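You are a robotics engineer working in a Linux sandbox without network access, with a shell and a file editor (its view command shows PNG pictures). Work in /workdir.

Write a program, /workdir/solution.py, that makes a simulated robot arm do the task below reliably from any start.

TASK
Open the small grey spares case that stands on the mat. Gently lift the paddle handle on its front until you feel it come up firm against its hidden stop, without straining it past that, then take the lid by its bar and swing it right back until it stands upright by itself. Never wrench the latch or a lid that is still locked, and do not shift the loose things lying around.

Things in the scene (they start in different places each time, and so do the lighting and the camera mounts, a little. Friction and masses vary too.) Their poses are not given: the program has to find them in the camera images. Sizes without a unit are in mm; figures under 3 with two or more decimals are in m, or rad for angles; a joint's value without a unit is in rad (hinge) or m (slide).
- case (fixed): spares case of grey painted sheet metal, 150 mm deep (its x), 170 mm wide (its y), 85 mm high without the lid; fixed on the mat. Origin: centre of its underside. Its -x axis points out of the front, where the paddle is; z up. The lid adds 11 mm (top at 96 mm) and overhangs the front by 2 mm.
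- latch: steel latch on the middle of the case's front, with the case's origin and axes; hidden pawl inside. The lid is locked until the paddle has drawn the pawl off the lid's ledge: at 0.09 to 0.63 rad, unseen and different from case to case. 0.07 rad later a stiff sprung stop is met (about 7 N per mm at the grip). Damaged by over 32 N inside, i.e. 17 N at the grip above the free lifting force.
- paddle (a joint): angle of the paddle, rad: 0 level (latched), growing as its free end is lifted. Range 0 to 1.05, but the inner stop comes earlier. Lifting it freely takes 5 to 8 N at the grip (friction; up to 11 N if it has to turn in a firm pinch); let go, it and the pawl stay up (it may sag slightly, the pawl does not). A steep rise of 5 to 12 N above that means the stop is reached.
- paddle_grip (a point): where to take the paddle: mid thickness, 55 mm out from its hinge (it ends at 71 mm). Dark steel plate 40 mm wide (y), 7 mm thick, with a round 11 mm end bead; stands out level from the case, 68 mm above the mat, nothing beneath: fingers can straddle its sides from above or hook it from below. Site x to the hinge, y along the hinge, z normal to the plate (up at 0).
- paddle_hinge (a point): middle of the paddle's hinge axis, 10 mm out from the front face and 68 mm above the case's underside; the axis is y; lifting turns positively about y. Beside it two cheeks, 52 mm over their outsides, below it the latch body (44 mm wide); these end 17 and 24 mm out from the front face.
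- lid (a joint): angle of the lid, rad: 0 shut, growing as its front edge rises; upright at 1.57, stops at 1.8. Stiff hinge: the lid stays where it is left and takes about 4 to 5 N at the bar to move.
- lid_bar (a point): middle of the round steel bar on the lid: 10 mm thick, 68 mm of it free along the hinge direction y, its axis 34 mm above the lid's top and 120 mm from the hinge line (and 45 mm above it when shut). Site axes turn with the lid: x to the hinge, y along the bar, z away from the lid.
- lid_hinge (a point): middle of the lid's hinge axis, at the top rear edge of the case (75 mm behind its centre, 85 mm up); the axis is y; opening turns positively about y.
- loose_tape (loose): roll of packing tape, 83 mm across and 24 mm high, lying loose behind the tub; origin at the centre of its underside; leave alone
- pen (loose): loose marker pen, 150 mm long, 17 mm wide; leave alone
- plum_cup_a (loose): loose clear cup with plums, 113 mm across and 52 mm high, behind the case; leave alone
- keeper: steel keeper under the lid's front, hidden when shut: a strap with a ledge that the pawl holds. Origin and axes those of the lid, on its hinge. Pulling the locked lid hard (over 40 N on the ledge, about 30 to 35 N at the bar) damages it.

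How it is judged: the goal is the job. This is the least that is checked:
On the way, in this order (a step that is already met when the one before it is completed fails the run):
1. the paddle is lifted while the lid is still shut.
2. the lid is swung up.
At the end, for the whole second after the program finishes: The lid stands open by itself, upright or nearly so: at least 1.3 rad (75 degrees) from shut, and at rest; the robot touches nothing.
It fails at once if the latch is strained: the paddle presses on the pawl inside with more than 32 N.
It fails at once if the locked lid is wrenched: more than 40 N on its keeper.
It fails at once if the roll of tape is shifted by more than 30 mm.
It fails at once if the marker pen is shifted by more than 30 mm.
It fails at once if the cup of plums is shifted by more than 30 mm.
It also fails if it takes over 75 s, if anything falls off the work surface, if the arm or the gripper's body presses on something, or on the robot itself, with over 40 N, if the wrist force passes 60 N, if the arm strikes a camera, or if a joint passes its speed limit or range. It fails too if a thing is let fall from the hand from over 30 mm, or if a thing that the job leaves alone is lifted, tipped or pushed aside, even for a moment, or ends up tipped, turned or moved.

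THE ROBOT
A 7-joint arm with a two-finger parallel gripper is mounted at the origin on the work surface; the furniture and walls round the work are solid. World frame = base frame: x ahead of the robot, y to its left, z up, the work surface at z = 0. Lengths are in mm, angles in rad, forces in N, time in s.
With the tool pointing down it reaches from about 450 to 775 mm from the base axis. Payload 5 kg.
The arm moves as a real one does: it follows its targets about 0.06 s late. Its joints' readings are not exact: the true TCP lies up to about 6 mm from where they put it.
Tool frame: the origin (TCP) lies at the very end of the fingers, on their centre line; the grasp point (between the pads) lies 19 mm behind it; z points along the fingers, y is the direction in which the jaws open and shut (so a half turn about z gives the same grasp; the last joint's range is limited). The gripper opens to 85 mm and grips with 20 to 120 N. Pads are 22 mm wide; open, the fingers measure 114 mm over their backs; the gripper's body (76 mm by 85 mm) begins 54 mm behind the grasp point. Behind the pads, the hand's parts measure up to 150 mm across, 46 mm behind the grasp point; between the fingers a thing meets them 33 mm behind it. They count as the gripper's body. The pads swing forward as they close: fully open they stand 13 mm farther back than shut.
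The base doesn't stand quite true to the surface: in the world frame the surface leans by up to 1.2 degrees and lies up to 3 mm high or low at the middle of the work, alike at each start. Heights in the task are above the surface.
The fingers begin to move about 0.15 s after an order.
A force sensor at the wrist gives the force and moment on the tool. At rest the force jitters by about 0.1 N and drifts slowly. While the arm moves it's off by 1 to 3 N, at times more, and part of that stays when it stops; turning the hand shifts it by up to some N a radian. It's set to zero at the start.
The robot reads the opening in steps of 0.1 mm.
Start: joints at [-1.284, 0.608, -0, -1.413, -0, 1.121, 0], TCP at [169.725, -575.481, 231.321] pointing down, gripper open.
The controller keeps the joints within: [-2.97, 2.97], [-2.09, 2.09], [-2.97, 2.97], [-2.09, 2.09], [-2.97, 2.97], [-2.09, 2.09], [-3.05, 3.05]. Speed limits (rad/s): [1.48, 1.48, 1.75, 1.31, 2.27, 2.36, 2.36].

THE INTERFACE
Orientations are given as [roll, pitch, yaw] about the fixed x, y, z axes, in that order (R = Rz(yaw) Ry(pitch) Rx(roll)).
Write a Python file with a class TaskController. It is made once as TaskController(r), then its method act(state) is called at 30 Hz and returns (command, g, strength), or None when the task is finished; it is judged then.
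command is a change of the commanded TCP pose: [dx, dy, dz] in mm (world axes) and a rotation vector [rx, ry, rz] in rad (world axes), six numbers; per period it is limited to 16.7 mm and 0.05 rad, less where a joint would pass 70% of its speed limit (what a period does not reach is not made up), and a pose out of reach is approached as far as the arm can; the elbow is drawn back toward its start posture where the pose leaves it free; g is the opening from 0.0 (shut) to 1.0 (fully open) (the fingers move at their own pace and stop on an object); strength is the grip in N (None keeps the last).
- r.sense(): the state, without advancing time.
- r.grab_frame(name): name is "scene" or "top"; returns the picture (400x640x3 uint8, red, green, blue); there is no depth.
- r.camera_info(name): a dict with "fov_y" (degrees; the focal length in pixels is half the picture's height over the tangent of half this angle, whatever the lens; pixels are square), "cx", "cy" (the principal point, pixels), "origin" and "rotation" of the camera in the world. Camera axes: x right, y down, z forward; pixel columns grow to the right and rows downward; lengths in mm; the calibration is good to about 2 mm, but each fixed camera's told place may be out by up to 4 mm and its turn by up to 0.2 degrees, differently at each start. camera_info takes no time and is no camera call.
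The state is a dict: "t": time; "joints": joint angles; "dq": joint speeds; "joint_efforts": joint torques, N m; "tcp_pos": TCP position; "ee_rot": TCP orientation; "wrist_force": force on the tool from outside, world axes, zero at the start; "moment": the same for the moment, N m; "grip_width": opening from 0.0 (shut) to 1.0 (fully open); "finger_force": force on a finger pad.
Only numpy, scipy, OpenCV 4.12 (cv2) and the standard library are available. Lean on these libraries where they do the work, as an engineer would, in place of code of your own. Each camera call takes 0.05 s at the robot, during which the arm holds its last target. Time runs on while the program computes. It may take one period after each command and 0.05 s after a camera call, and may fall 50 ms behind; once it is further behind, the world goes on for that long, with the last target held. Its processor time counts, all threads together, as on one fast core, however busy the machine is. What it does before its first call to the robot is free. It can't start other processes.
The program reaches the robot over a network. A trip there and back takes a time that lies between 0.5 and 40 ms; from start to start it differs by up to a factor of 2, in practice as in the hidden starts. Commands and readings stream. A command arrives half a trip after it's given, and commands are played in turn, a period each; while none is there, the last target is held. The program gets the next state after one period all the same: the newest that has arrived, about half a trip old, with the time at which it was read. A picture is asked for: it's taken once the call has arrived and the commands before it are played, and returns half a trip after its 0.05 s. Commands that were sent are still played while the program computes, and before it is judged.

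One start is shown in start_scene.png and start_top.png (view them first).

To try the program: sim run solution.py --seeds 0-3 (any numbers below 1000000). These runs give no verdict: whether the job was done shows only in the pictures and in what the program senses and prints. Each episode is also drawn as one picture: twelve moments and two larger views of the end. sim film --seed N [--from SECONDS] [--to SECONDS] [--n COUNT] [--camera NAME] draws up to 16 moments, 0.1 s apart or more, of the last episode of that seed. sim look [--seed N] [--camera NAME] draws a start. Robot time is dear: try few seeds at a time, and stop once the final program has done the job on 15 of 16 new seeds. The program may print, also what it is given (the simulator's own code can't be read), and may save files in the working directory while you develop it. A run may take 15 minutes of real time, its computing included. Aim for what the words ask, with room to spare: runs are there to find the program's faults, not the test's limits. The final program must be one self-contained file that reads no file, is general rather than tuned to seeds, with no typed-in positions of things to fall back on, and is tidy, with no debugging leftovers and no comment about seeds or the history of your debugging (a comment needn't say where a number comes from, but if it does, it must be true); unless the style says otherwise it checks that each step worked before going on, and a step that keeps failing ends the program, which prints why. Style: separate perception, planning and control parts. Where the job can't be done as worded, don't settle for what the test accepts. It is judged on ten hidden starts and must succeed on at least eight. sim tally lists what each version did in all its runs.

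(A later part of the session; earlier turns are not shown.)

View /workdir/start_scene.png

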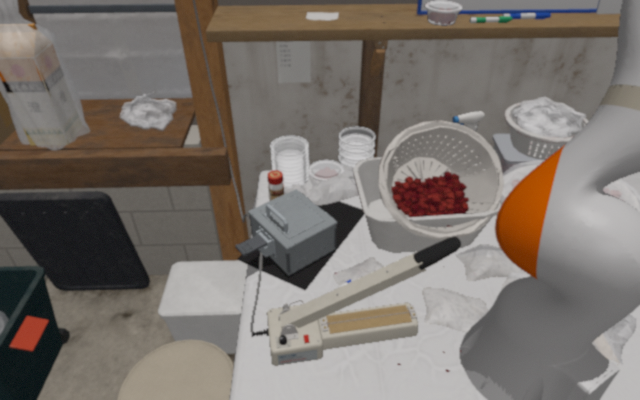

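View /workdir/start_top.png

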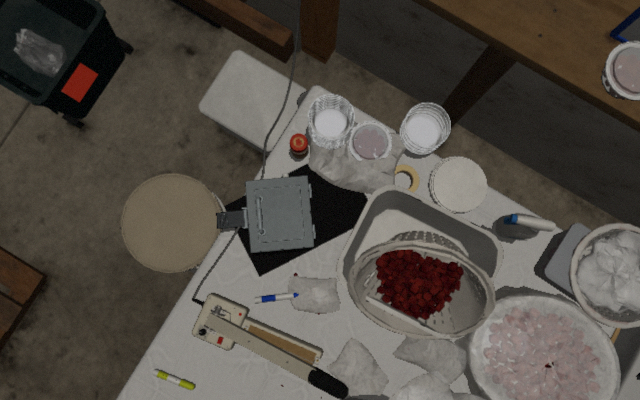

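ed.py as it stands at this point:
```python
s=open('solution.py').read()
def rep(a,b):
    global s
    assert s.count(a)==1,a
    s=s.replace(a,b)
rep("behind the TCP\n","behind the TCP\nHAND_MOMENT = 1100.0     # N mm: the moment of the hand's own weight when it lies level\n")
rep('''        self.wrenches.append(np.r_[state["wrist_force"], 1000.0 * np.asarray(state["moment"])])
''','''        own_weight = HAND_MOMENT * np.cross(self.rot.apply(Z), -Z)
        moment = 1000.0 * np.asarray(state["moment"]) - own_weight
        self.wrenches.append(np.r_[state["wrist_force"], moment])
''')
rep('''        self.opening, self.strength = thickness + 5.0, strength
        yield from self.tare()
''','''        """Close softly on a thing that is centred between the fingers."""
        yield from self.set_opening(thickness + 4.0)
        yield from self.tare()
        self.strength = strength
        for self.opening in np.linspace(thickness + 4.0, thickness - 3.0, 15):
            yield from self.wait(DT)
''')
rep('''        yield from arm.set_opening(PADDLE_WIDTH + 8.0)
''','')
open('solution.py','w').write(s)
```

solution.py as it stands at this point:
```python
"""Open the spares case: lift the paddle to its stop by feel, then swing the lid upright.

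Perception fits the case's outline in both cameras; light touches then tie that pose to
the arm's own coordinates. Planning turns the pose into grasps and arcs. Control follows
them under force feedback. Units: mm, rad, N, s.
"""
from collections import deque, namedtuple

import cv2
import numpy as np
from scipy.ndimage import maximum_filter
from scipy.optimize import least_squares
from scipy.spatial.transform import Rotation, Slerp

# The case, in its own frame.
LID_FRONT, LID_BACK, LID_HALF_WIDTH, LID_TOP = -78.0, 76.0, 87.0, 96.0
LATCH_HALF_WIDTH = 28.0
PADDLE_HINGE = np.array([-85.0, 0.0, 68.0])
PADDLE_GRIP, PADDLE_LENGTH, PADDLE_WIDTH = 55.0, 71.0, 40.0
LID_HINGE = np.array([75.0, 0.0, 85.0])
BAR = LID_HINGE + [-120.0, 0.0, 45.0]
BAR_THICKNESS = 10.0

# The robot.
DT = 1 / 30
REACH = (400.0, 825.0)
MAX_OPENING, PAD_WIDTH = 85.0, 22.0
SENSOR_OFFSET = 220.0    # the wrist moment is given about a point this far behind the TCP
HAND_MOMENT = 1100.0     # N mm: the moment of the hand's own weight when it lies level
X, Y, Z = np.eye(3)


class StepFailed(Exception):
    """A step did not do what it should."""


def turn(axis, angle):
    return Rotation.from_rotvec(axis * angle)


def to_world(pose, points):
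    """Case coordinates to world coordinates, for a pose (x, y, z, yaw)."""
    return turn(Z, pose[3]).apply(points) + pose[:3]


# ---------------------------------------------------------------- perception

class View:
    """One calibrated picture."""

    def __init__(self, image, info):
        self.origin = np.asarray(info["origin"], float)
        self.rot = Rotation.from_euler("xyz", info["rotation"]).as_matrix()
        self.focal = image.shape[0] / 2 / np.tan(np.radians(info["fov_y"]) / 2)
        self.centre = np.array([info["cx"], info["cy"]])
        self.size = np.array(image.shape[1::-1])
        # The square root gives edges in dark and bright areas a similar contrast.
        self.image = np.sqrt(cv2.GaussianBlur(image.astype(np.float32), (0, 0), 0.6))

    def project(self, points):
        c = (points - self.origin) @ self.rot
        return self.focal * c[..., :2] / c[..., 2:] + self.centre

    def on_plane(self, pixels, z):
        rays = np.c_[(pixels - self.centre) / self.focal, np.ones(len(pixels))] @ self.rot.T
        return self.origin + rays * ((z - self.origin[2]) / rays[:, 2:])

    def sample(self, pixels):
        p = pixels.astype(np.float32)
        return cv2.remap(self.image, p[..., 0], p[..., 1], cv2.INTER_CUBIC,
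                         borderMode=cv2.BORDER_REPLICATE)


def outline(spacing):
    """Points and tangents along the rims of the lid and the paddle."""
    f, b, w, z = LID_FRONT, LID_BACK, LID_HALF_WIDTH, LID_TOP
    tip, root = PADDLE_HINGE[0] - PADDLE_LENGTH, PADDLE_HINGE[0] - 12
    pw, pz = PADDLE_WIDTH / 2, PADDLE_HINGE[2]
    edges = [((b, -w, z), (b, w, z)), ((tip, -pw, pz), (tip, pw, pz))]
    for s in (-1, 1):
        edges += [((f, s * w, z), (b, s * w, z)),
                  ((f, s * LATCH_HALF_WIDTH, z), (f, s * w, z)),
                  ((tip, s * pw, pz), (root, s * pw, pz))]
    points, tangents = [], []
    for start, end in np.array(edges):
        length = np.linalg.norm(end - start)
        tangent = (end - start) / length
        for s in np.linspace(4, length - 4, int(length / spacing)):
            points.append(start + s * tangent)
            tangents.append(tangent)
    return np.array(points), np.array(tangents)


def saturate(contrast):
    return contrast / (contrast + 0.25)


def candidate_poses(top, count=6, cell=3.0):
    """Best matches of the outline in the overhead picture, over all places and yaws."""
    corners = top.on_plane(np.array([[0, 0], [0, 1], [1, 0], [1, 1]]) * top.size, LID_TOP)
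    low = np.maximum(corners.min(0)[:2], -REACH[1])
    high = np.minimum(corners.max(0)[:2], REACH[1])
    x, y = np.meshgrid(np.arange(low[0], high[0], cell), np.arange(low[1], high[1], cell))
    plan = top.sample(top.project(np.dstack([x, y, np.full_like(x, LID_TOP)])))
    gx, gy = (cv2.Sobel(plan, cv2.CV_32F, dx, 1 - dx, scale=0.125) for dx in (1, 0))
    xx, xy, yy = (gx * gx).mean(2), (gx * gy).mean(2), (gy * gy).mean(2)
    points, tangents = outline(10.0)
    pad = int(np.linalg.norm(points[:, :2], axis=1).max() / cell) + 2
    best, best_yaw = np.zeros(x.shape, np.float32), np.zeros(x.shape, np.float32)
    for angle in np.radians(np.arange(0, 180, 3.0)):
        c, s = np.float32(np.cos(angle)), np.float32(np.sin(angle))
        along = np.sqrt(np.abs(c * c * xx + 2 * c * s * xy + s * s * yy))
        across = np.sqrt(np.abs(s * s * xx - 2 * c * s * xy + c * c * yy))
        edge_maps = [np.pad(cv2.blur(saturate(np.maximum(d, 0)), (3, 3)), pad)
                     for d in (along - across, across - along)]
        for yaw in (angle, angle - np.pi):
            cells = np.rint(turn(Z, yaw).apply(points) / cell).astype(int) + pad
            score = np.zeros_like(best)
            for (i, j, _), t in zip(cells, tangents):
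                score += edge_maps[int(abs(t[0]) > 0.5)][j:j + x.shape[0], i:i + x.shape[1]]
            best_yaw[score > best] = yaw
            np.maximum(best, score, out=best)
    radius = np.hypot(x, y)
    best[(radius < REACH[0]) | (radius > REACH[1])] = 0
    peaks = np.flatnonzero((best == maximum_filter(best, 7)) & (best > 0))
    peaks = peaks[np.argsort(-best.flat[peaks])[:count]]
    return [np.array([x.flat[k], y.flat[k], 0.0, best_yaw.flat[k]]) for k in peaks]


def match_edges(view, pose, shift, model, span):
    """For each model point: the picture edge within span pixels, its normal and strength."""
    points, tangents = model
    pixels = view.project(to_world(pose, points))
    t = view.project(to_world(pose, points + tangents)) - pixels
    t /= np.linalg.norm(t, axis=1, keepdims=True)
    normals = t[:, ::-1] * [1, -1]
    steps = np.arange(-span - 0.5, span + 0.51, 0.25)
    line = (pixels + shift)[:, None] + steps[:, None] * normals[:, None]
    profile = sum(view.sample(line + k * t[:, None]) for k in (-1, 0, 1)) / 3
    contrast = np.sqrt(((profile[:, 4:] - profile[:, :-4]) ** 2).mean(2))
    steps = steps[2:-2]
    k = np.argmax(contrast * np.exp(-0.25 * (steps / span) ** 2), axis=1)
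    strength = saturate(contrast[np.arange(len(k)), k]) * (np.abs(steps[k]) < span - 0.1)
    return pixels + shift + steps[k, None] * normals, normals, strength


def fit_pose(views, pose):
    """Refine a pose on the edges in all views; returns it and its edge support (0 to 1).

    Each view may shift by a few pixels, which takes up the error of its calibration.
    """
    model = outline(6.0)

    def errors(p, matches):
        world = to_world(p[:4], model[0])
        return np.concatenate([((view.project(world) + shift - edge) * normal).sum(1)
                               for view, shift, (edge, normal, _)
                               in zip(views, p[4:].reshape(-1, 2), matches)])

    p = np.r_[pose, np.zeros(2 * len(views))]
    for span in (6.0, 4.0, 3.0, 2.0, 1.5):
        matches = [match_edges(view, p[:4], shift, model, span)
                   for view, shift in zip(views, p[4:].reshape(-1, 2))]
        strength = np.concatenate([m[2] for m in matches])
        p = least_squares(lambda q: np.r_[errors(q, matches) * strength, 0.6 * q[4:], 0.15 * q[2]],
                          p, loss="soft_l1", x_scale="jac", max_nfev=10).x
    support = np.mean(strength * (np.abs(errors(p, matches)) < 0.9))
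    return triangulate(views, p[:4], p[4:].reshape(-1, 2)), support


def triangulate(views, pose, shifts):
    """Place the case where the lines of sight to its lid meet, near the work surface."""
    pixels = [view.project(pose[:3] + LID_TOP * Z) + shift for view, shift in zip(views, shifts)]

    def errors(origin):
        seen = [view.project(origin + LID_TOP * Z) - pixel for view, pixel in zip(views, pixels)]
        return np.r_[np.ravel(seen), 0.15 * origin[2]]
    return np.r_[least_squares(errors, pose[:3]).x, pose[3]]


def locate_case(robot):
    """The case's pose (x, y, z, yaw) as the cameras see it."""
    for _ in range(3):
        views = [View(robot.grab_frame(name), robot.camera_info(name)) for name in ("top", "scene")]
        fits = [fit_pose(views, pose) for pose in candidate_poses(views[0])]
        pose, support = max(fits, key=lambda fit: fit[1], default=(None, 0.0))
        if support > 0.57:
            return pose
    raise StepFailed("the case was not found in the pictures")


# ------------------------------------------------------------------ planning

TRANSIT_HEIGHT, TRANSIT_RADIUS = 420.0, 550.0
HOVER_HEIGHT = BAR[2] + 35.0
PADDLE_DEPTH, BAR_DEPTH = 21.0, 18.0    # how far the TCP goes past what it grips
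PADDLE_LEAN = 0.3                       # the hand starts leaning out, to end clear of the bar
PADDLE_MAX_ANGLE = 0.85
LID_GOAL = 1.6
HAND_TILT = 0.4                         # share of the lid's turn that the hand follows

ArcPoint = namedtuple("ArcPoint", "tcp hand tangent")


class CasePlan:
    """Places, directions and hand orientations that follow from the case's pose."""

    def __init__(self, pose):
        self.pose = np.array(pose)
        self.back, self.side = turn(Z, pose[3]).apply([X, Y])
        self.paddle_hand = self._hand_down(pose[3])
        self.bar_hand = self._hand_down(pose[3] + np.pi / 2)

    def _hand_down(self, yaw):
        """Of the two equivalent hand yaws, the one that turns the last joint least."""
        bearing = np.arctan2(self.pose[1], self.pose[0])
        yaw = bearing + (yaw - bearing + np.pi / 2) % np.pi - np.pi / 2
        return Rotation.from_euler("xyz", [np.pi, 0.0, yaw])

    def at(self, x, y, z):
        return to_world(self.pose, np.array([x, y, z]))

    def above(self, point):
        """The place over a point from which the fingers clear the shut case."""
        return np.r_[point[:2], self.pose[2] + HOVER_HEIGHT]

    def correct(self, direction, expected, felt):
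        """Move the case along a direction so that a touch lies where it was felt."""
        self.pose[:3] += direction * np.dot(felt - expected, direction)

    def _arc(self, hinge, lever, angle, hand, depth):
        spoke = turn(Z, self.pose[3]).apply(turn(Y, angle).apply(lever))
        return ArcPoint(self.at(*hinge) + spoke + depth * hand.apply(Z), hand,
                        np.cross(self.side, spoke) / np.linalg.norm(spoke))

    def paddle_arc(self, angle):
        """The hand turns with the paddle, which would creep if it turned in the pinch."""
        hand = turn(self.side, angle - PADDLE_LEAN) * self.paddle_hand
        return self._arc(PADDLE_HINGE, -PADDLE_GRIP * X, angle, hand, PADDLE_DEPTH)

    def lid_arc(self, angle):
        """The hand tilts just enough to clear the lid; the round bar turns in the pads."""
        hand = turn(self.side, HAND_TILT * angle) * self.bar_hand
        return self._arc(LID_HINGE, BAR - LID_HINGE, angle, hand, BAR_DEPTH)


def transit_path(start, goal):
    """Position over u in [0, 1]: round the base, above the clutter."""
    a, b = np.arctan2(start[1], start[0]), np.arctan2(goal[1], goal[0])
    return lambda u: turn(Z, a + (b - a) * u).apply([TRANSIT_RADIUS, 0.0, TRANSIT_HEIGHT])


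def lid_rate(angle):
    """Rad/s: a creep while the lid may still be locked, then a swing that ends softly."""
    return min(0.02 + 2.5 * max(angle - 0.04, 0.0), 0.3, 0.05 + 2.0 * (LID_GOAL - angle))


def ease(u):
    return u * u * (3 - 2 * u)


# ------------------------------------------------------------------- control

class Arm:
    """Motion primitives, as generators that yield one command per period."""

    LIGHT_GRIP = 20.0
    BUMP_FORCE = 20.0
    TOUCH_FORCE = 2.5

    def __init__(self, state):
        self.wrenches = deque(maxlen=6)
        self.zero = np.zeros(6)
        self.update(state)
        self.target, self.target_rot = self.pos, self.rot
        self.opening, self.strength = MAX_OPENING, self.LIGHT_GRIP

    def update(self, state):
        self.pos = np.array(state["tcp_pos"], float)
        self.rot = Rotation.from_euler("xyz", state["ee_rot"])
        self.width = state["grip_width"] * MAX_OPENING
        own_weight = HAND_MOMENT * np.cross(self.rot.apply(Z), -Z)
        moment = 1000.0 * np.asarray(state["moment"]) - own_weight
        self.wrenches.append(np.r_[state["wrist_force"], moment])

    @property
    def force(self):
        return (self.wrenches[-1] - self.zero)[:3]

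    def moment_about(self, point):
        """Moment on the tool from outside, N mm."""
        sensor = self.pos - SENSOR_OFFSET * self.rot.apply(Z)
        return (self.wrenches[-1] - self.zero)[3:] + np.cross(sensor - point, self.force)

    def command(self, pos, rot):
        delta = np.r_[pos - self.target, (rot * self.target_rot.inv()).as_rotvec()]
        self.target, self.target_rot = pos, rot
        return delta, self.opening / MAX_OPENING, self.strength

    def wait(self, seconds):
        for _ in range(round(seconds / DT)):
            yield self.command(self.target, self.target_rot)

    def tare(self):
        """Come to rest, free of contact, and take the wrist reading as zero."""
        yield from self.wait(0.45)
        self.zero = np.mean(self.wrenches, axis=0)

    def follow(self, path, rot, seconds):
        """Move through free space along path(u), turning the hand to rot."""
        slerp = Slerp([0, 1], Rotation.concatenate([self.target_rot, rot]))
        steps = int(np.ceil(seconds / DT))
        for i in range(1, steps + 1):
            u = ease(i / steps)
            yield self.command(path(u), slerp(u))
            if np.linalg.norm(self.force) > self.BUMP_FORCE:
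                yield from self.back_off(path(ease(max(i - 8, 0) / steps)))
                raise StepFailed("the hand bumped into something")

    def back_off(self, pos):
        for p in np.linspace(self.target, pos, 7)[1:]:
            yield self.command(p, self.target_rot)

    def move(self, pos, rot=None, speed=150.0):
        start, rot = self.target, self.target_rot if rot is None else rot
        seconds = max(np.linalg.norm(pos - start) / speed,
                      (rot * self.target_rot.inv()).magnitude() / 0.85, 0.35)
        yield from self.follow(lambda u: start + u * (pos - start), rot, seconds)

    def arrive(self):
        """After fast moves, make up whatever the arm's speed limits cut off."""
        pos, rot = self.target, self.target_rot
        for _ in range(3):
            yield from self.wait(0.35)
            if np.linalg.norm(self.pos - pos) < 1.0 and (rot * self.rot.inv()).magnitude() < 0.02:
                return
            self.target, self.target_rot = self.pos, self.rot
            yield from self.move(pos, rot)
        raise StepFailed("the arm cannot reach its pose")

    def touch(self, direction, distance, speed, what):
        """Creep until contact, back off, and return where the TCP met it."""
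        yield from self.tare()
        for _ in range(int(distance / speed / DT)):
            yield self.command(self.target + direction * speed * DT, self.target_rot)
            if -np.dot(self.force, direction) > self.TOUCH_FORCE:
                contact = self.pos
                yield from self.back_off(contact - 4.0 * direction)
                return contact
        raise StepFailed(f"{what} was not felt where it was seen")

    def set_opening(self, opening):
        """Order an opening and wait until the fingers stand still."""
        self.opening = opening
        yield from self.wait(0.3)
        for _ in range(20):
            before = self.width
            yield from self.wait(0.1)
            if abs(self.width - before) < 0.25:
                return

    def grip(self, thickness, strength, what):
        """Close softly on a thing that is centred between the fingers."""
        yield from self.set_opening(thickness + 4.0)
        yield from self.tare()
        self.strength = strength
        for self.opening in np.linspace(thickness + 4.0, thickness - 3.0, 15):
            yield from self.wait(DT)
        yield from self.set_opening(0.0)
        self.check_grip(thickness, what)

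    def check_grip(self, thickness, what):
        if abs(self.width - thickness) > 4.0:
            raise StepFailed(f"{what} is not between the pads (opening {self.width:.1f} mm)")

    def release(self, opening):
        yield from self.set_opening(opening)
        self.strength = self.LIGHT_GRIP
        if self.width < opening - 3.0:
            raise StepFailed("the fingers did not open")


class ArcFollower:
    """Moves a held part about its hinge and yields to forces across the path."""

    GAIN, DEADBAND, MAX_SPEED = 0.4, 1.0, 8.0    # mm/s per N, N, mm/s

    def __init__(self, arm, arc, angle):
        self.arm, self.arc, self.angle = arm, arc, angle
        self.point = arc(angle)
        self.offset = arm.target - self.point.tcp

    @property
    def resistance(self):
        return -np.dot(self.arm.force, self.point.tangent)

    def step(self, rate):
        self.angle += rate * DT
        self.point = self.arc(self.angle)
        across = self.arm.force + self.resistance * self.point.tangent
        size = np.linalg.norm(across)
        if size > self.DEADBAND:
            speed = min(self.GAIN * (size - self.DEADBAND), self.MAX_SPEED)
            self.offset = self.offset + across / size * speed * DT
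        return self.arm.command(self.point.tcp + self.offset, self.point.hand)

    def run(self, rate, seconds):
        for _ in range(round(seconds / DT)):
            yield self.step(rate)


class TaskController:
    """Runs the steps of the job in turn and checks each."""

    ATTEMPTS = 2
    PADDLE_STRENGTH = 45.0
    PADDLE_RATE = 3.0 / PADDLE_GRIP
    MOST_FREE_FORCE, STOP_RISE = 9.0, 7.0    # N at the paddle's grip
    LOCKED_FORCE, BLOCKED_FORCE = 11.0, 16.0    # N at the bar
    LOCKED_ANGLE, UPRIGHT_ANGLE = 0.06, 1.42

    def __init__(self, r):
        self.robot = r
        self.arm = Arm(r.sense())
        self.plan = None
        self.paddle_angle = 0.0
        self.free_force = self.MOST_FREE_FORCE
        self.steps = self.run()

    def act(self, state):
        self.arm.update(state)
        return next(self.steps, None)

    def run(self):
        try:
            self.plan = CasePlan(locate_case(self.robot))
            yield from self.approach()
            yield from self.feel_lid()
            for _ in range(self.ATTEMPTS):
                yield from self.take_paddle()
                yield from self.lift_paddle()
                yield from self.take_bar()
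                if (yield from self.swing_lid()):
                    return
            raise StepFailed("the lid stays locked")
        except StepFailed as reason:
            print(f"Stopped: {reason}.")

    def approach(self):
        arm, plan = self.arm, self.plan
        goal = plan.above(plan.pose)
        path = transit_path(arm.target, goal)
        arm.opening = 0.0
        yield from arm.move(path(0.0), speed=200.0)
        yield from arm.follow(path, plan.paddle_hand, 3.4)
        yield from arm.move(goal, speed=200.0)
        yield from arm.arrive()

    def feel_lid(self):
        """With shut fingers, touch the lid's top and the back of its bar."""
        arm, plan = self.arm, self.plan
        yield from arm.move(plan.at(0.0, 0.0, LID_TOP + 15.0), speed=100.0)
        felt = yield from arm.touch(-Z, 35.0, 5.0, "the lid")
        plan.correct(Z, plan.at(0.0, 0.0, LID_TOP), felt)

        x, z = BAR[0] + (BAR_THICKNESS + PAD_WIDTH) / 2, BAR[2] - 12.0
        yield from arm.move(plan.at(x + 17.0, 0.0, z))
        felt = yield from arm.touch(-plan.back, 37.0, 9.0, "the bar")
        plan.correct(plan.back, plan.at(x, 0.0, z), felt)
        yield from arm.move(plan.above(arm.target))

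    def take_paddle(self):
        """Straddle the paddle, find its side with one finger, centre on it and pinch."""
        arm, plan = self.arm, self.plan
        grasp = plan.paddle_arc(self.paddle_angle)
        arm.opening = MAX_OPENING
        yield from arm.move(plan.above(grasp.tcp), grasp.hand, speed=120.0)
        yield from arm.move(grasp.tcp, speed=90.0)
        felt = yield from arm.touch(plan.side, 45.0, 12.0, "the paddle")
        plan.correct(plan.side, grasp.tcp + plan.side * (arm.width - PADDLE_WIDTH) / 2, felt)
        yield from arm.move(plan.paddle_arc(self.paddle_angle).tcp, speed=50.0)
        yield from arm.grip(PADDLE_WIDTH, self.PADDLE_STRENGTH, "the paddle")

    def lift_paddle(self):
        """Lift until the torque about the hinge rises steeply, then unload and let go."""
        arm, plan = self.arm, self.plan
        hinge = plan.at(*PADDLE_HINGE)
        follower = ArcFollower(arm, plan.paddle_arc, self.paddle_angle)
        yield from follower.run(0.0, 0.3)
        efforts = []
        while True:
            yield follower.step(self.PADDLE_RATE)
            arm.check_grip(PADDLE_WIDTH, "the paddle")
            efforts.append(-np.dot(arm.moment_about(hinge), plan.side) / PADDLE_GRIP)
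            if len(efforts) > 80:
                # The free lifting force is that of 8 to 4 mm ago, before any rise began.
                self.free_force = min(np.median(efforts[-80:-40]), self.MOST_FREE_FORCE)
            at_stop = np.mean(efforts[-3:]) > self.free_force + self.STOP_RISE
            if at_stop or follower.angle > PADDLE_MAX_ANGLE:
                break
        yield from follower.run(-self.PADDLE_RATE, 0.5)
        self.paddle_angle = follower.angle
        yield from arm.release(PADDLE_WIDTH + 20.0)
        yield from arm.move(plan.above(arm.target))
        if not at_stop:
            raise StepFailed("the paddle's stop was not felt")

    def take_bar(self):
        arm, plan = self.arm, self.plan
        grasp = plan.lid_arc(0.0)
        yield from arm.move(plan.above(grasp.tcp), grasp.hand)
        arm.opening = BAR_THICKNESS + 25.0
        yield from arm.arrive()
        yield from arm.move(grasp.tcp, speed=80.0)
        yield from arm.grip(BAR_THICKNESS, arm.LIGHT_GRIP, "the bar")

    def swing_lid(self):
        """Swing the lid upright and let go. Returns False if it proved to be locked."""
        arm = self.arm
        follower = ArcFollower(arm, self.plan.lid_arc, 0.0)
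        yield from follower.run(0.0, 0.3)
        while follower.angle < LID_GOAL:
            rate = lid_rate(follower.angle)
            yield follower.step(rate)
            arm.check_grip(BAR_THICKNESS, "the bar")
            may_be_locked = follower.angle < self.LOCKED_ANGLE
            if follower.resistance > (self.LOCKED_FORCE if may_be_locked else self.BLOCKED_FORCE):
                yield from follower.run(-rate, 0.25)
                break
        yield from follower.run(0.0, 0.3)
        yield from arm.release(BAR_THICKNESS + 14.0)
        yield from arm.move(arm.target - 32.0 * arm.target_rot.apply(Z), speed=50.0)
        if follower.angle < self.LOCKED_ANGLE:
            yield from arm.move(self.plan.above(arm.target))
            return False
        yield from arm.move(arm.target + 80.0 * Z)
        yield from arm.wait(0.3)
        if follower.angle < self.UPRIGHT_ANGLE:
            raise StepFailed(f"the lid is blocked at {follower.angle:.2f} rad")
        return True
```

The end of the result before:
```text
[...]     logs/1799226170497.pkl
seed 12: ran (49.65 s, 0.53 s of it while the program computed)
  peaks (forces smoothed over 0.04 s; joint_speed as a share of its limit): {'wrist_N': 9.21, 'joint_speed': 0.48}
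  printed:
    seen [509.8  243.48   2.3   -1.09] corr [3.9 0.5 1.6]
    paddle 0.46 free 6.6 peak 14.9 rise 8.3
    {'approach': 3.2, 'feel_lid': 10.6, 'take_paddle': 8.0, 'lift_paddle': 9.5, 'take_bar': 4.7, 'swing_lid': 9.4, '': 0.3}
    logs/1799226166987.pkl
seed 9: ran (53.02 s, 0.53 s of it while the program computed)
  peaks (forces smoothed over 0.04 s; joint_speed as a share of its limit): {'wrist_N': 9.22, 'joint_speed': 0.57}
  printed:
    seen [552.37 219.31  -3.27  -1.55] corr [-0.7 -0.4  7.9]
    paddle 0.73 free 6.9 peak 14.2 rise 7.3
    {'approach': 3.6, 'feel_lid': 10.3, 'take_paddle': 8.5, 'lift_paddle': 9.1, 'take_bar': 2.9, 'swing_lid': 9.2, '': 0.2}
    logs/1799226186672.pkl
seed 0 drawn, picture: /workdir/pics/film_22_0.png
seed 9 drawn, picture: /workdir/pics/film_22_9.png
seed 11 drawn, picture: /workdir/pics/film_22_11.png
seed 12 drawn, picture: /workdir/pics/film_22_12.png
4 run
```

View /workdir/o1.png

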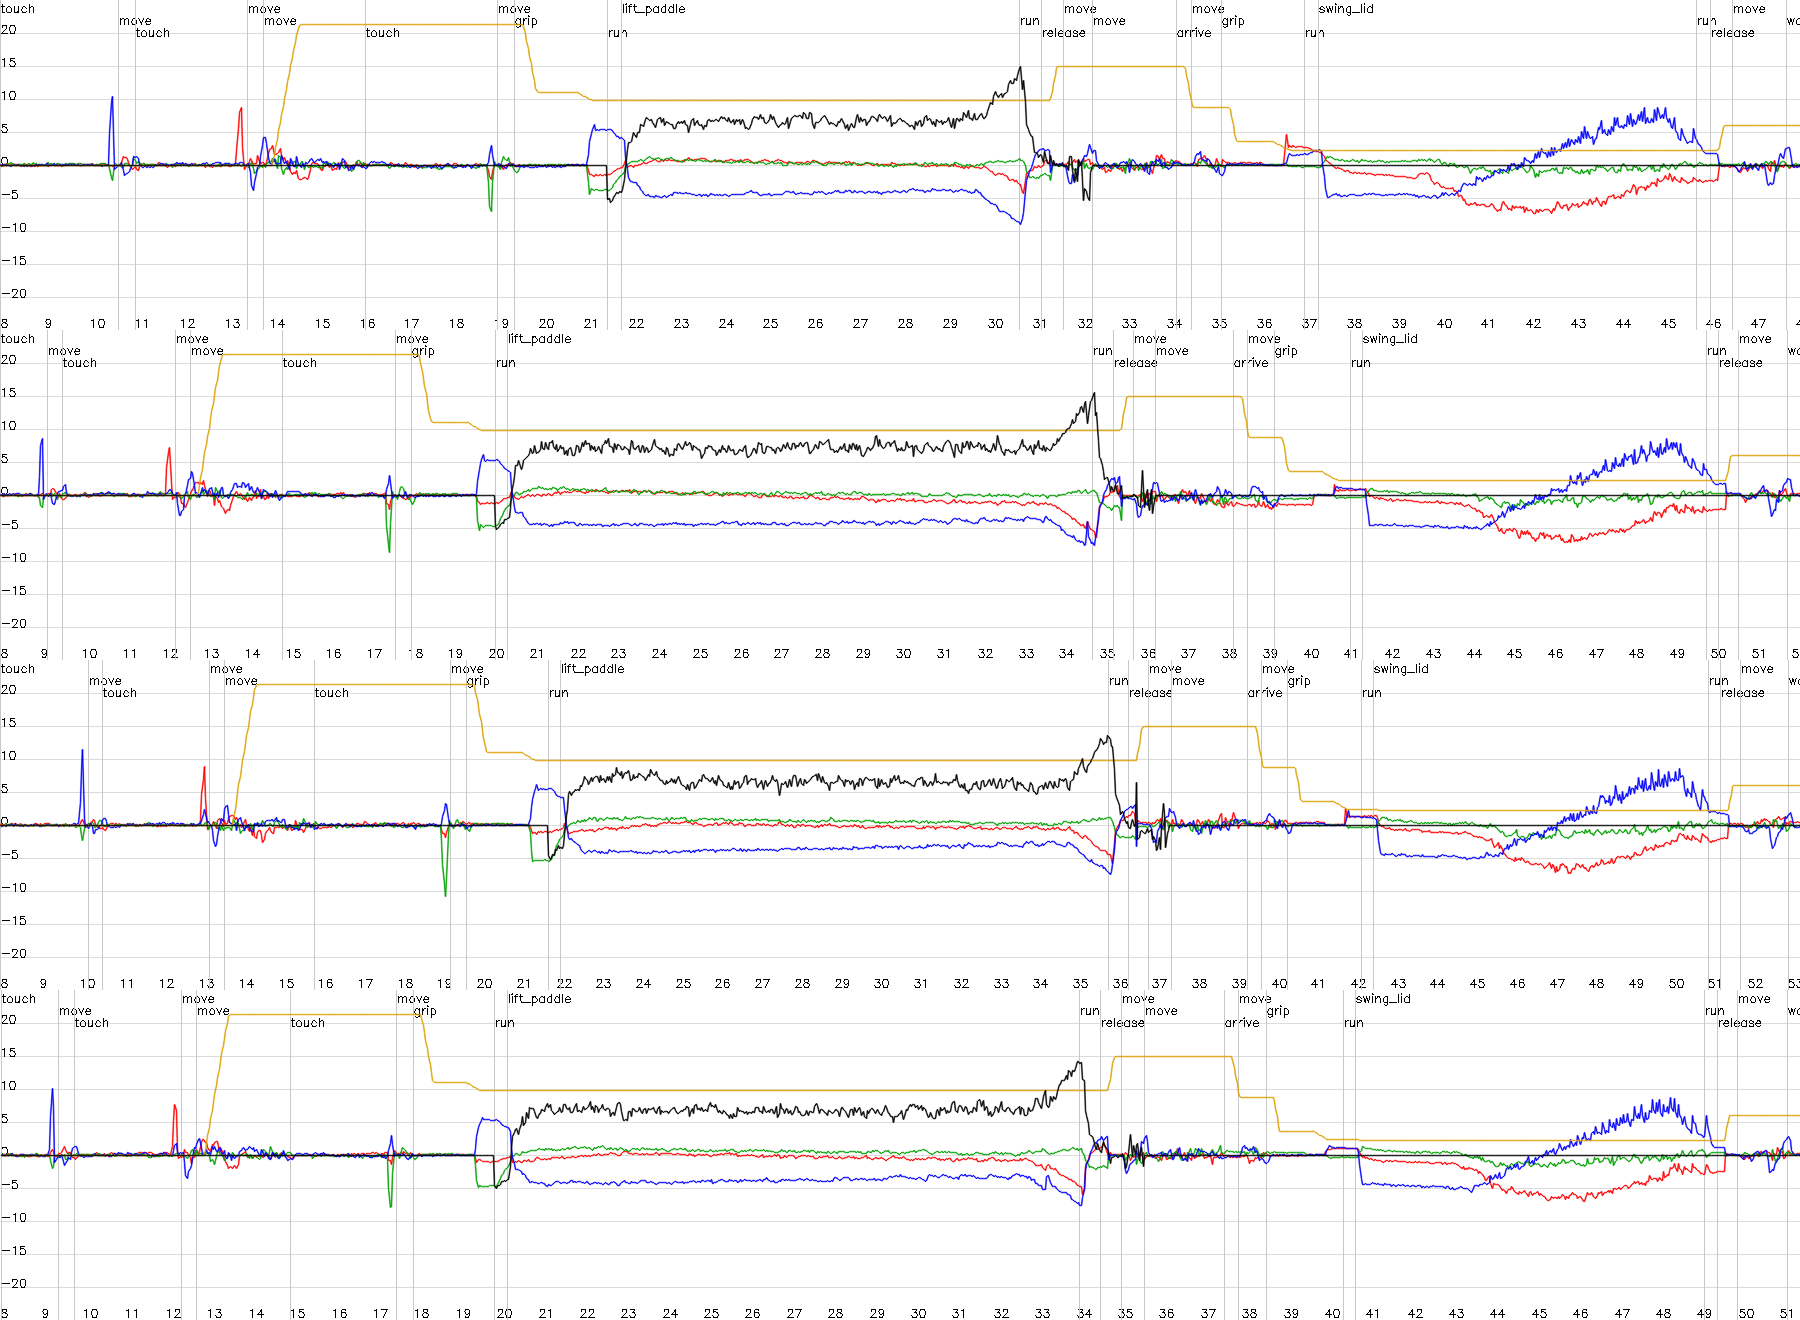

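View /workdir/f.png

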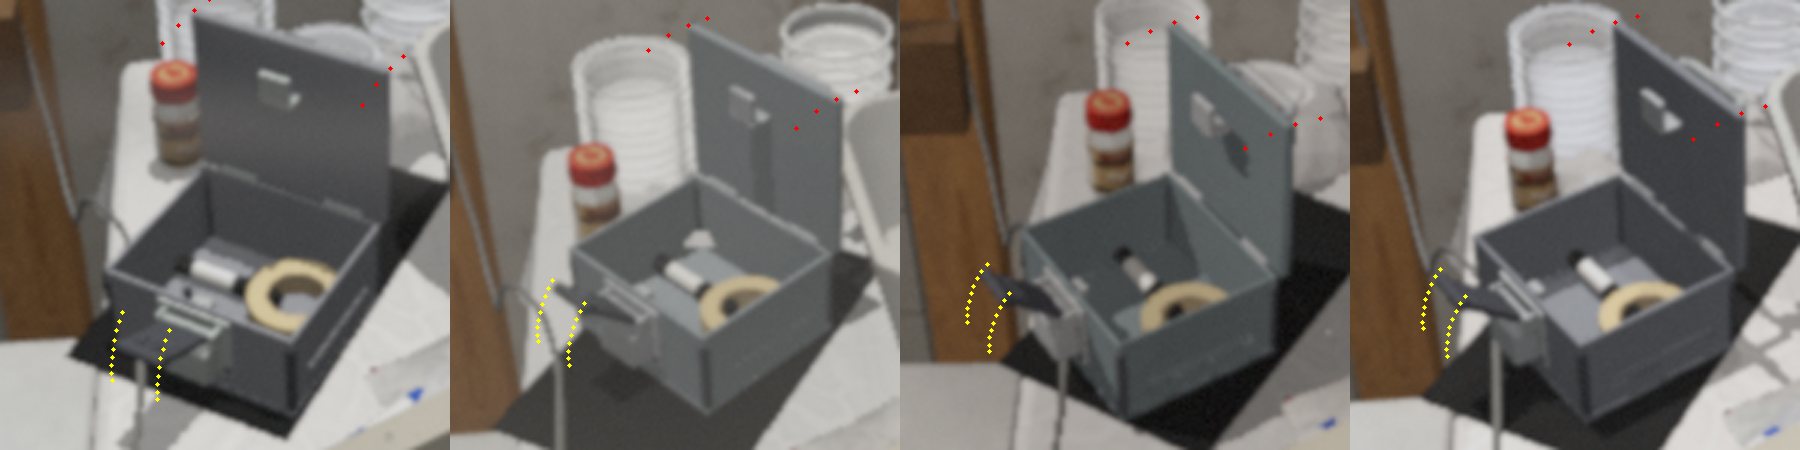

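```bash
cd /workdir; cat > ed.py <<'E'
s=open('solution.py').read()
def rep(a,b):
    global s
    assert s.count(a)==1,a
    s=s.replace(a,b)
rep('''        for self.opening in np.linspace(thickness + 4.0, thickness - 3.0, 15):
''','''        for opening in np.linspace(thickness + 4.0, thickness - 3.0, 15):
            self.opening = opening
''')
rep("PADDLE_MAX_ANGLE = 0.85","PADDLE_MAX_ANGLE = 0.9")
rep('''            at_stop = np.mean(efforts[-3:]) > self.free_force + self.STOP_RISE
''','''            rise = np.mean(efforts[-3:]) - self.free_force
            at_stop = rise > self.STOP_RISE
''')
rep('''            raise StepFailed("the paddle's stop was not felt")
''','''            raise StepFailed("the paddle's stop was not felt")
        print(f"Paddle stop felt near {self.paddle_angle:.2f} rad: "
              f"{rise:.1f} N above the free {self.free_force:.1f} N.")
''')
rep('''            yield from arm.move(self.plan.above(arm.target))
            return False''','''            print("The lid is still locked.")
            yield from arm.move(self.plan.above(arm.target))
            return False''')
rep('''        return True
''','''        print(f"Lid swung to {follower.angle:.2f} rad and let go.")
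        return True
''')
open('solution.py','w').write(s)
E
python3 ed.py; sim run solution.py --seeds 100-107
cat > m.py <<'E'
import sys,glob,cv2,numpy as np,os
T=[]
for s in range(int(sys.argv[1]),int(sys.argv[2])+1):
    f=max(glob.glob(f'pics/film_*_{s}.png'),key=os.path.getmtime);im=cv2.imread(f)
    t=np.hstack([im[745:1045,170:470],im[745:1045,770:1070]]);cv2.putText(t,str(s),(5,20),0,.7,(0,255,255),2);T.append(cv2.resize(t,None,fx=1.3,fy=1.3))
cv2.imwrite('f.png',np.vstack([np.hstack(T[i:i+2]) for i in range(0,len(T),2)]))
E
python3 m.py 100 107
```

View /workdir/f.png

```text
seed 100: ran (52.21 s, 0.47 s of it while the program computed)
  peaks (forces smoothed over 0.04 s; joint_speed as a share of its limit): {'wrist_N': 9.14, 'joint_speed': 0.47}
  printed:
    Paddle stop felt near 0.59 rad: 7.0 N above the free 6.7 N.
    Lid swung to 1.60 rad and let go.
seed 101: ran (48.5 s, 0.53 s of it while the program computed)
  peaks (forces smoothed over 0.04 s; joint_speed as a share of its limit): {'wrist_N': 9.18, 'joint_speed': 0.49}
  printed:
    Paddle stop felt near 0.47 rad: 7.0 N above the free 6.8 N.
    Lid swung to 1.60 rad and let go.
seed 102: ran (47.51 s, 0.47 s of it while the program computed)
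  peaks (forces smoothed over 0.04 s; joint_speed as a share of its limit): {'wrist_N': 9.75, 'joint_speed': 0.48}
  printed:
    Paddle stop felt near 0.45 rad: 7.6 N above the free 7.0 N.
    Lid swung to 1.60 rad and let go.
seed 103: ran (46.35 s, 0.48 s of it while the program computed)
  peaks (forces smoothed over 0.04 s; joint_speed as a share of its limit): {'wrist_N': 9.83, 'joint_speed': 0.43}
  printed:
    Paddle stop felt near 0.30 rad: 7.1 N above the free 7.0 N.
    Lid swung to 1.60 rad and let go.
seed 104: ran (47.28 s, 0.45 s of it while the program computed)
  peaks (forces smoothed over 0.04 s; joint_speed as a share of its limit): {'wrist_N': 9.43, 'joint_speed': 0.44}
  printed:
    Paddle stop felt near 0.35 rad: 7.2 N above the free 7.0 N.
    Lid swung to 1.60 rad and let go.
seed 105: ran (13.12 s, 0.47 s of it while the program computed)
  peaks (forces smoothed over 0.04 s; joint_speed as a share of its limit): {'wrist_N': 5.9, 'joint_speed': 0.7}
  printed:
    Stopped: the arm cannot reach its pose.
seed 106: ran (48.28 s, 0.47 s of it while the program computed)
  peaks (forces smoothed over 0.04 s; joint_speed as a share of its limit): {'wrist_N': 10.09, 'joint_speed': 0.46}
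  printed:
    Paddle stop felt near 0.39 rad: 7.2 N above the free 7.0 N.
    Lid swung to 1.60 rad and let go.
seed 107: ran (53.3 s, 0.46 s of it while the program computed)
  peaks (forces smoothed over 0.04 s; joint_speed as a share of its limit): {'wrist_N': 11.22, 'joint_speed': 0.48}
  printed:
    Paddle stop felt near 0.70 rad: 7.6 N above the free 7.5 N.
    Lid swung to 1.60 rad and let go.
seed 100 drawn, picture: /workdir/pics/film_30_100.png
seed 101 drawn, picture: /workdir/pics/film_30_101.png
seed 102 drawn, picture: /workdir/pics/film_30_102.png
seed 103 drawn, picture: /workdir/pics/film_30_103.png
seed 104 drawn, picture: /workdir/pics/film_30_104.png
seed 105 drawn, picture: /workdir/pics/film_30_105.png
seed 106 drawn, picture: /workdir/pics/film_30_106.png
seed 107 drawn, picture: /workdir/pics/film_30_107.png
8 run
```

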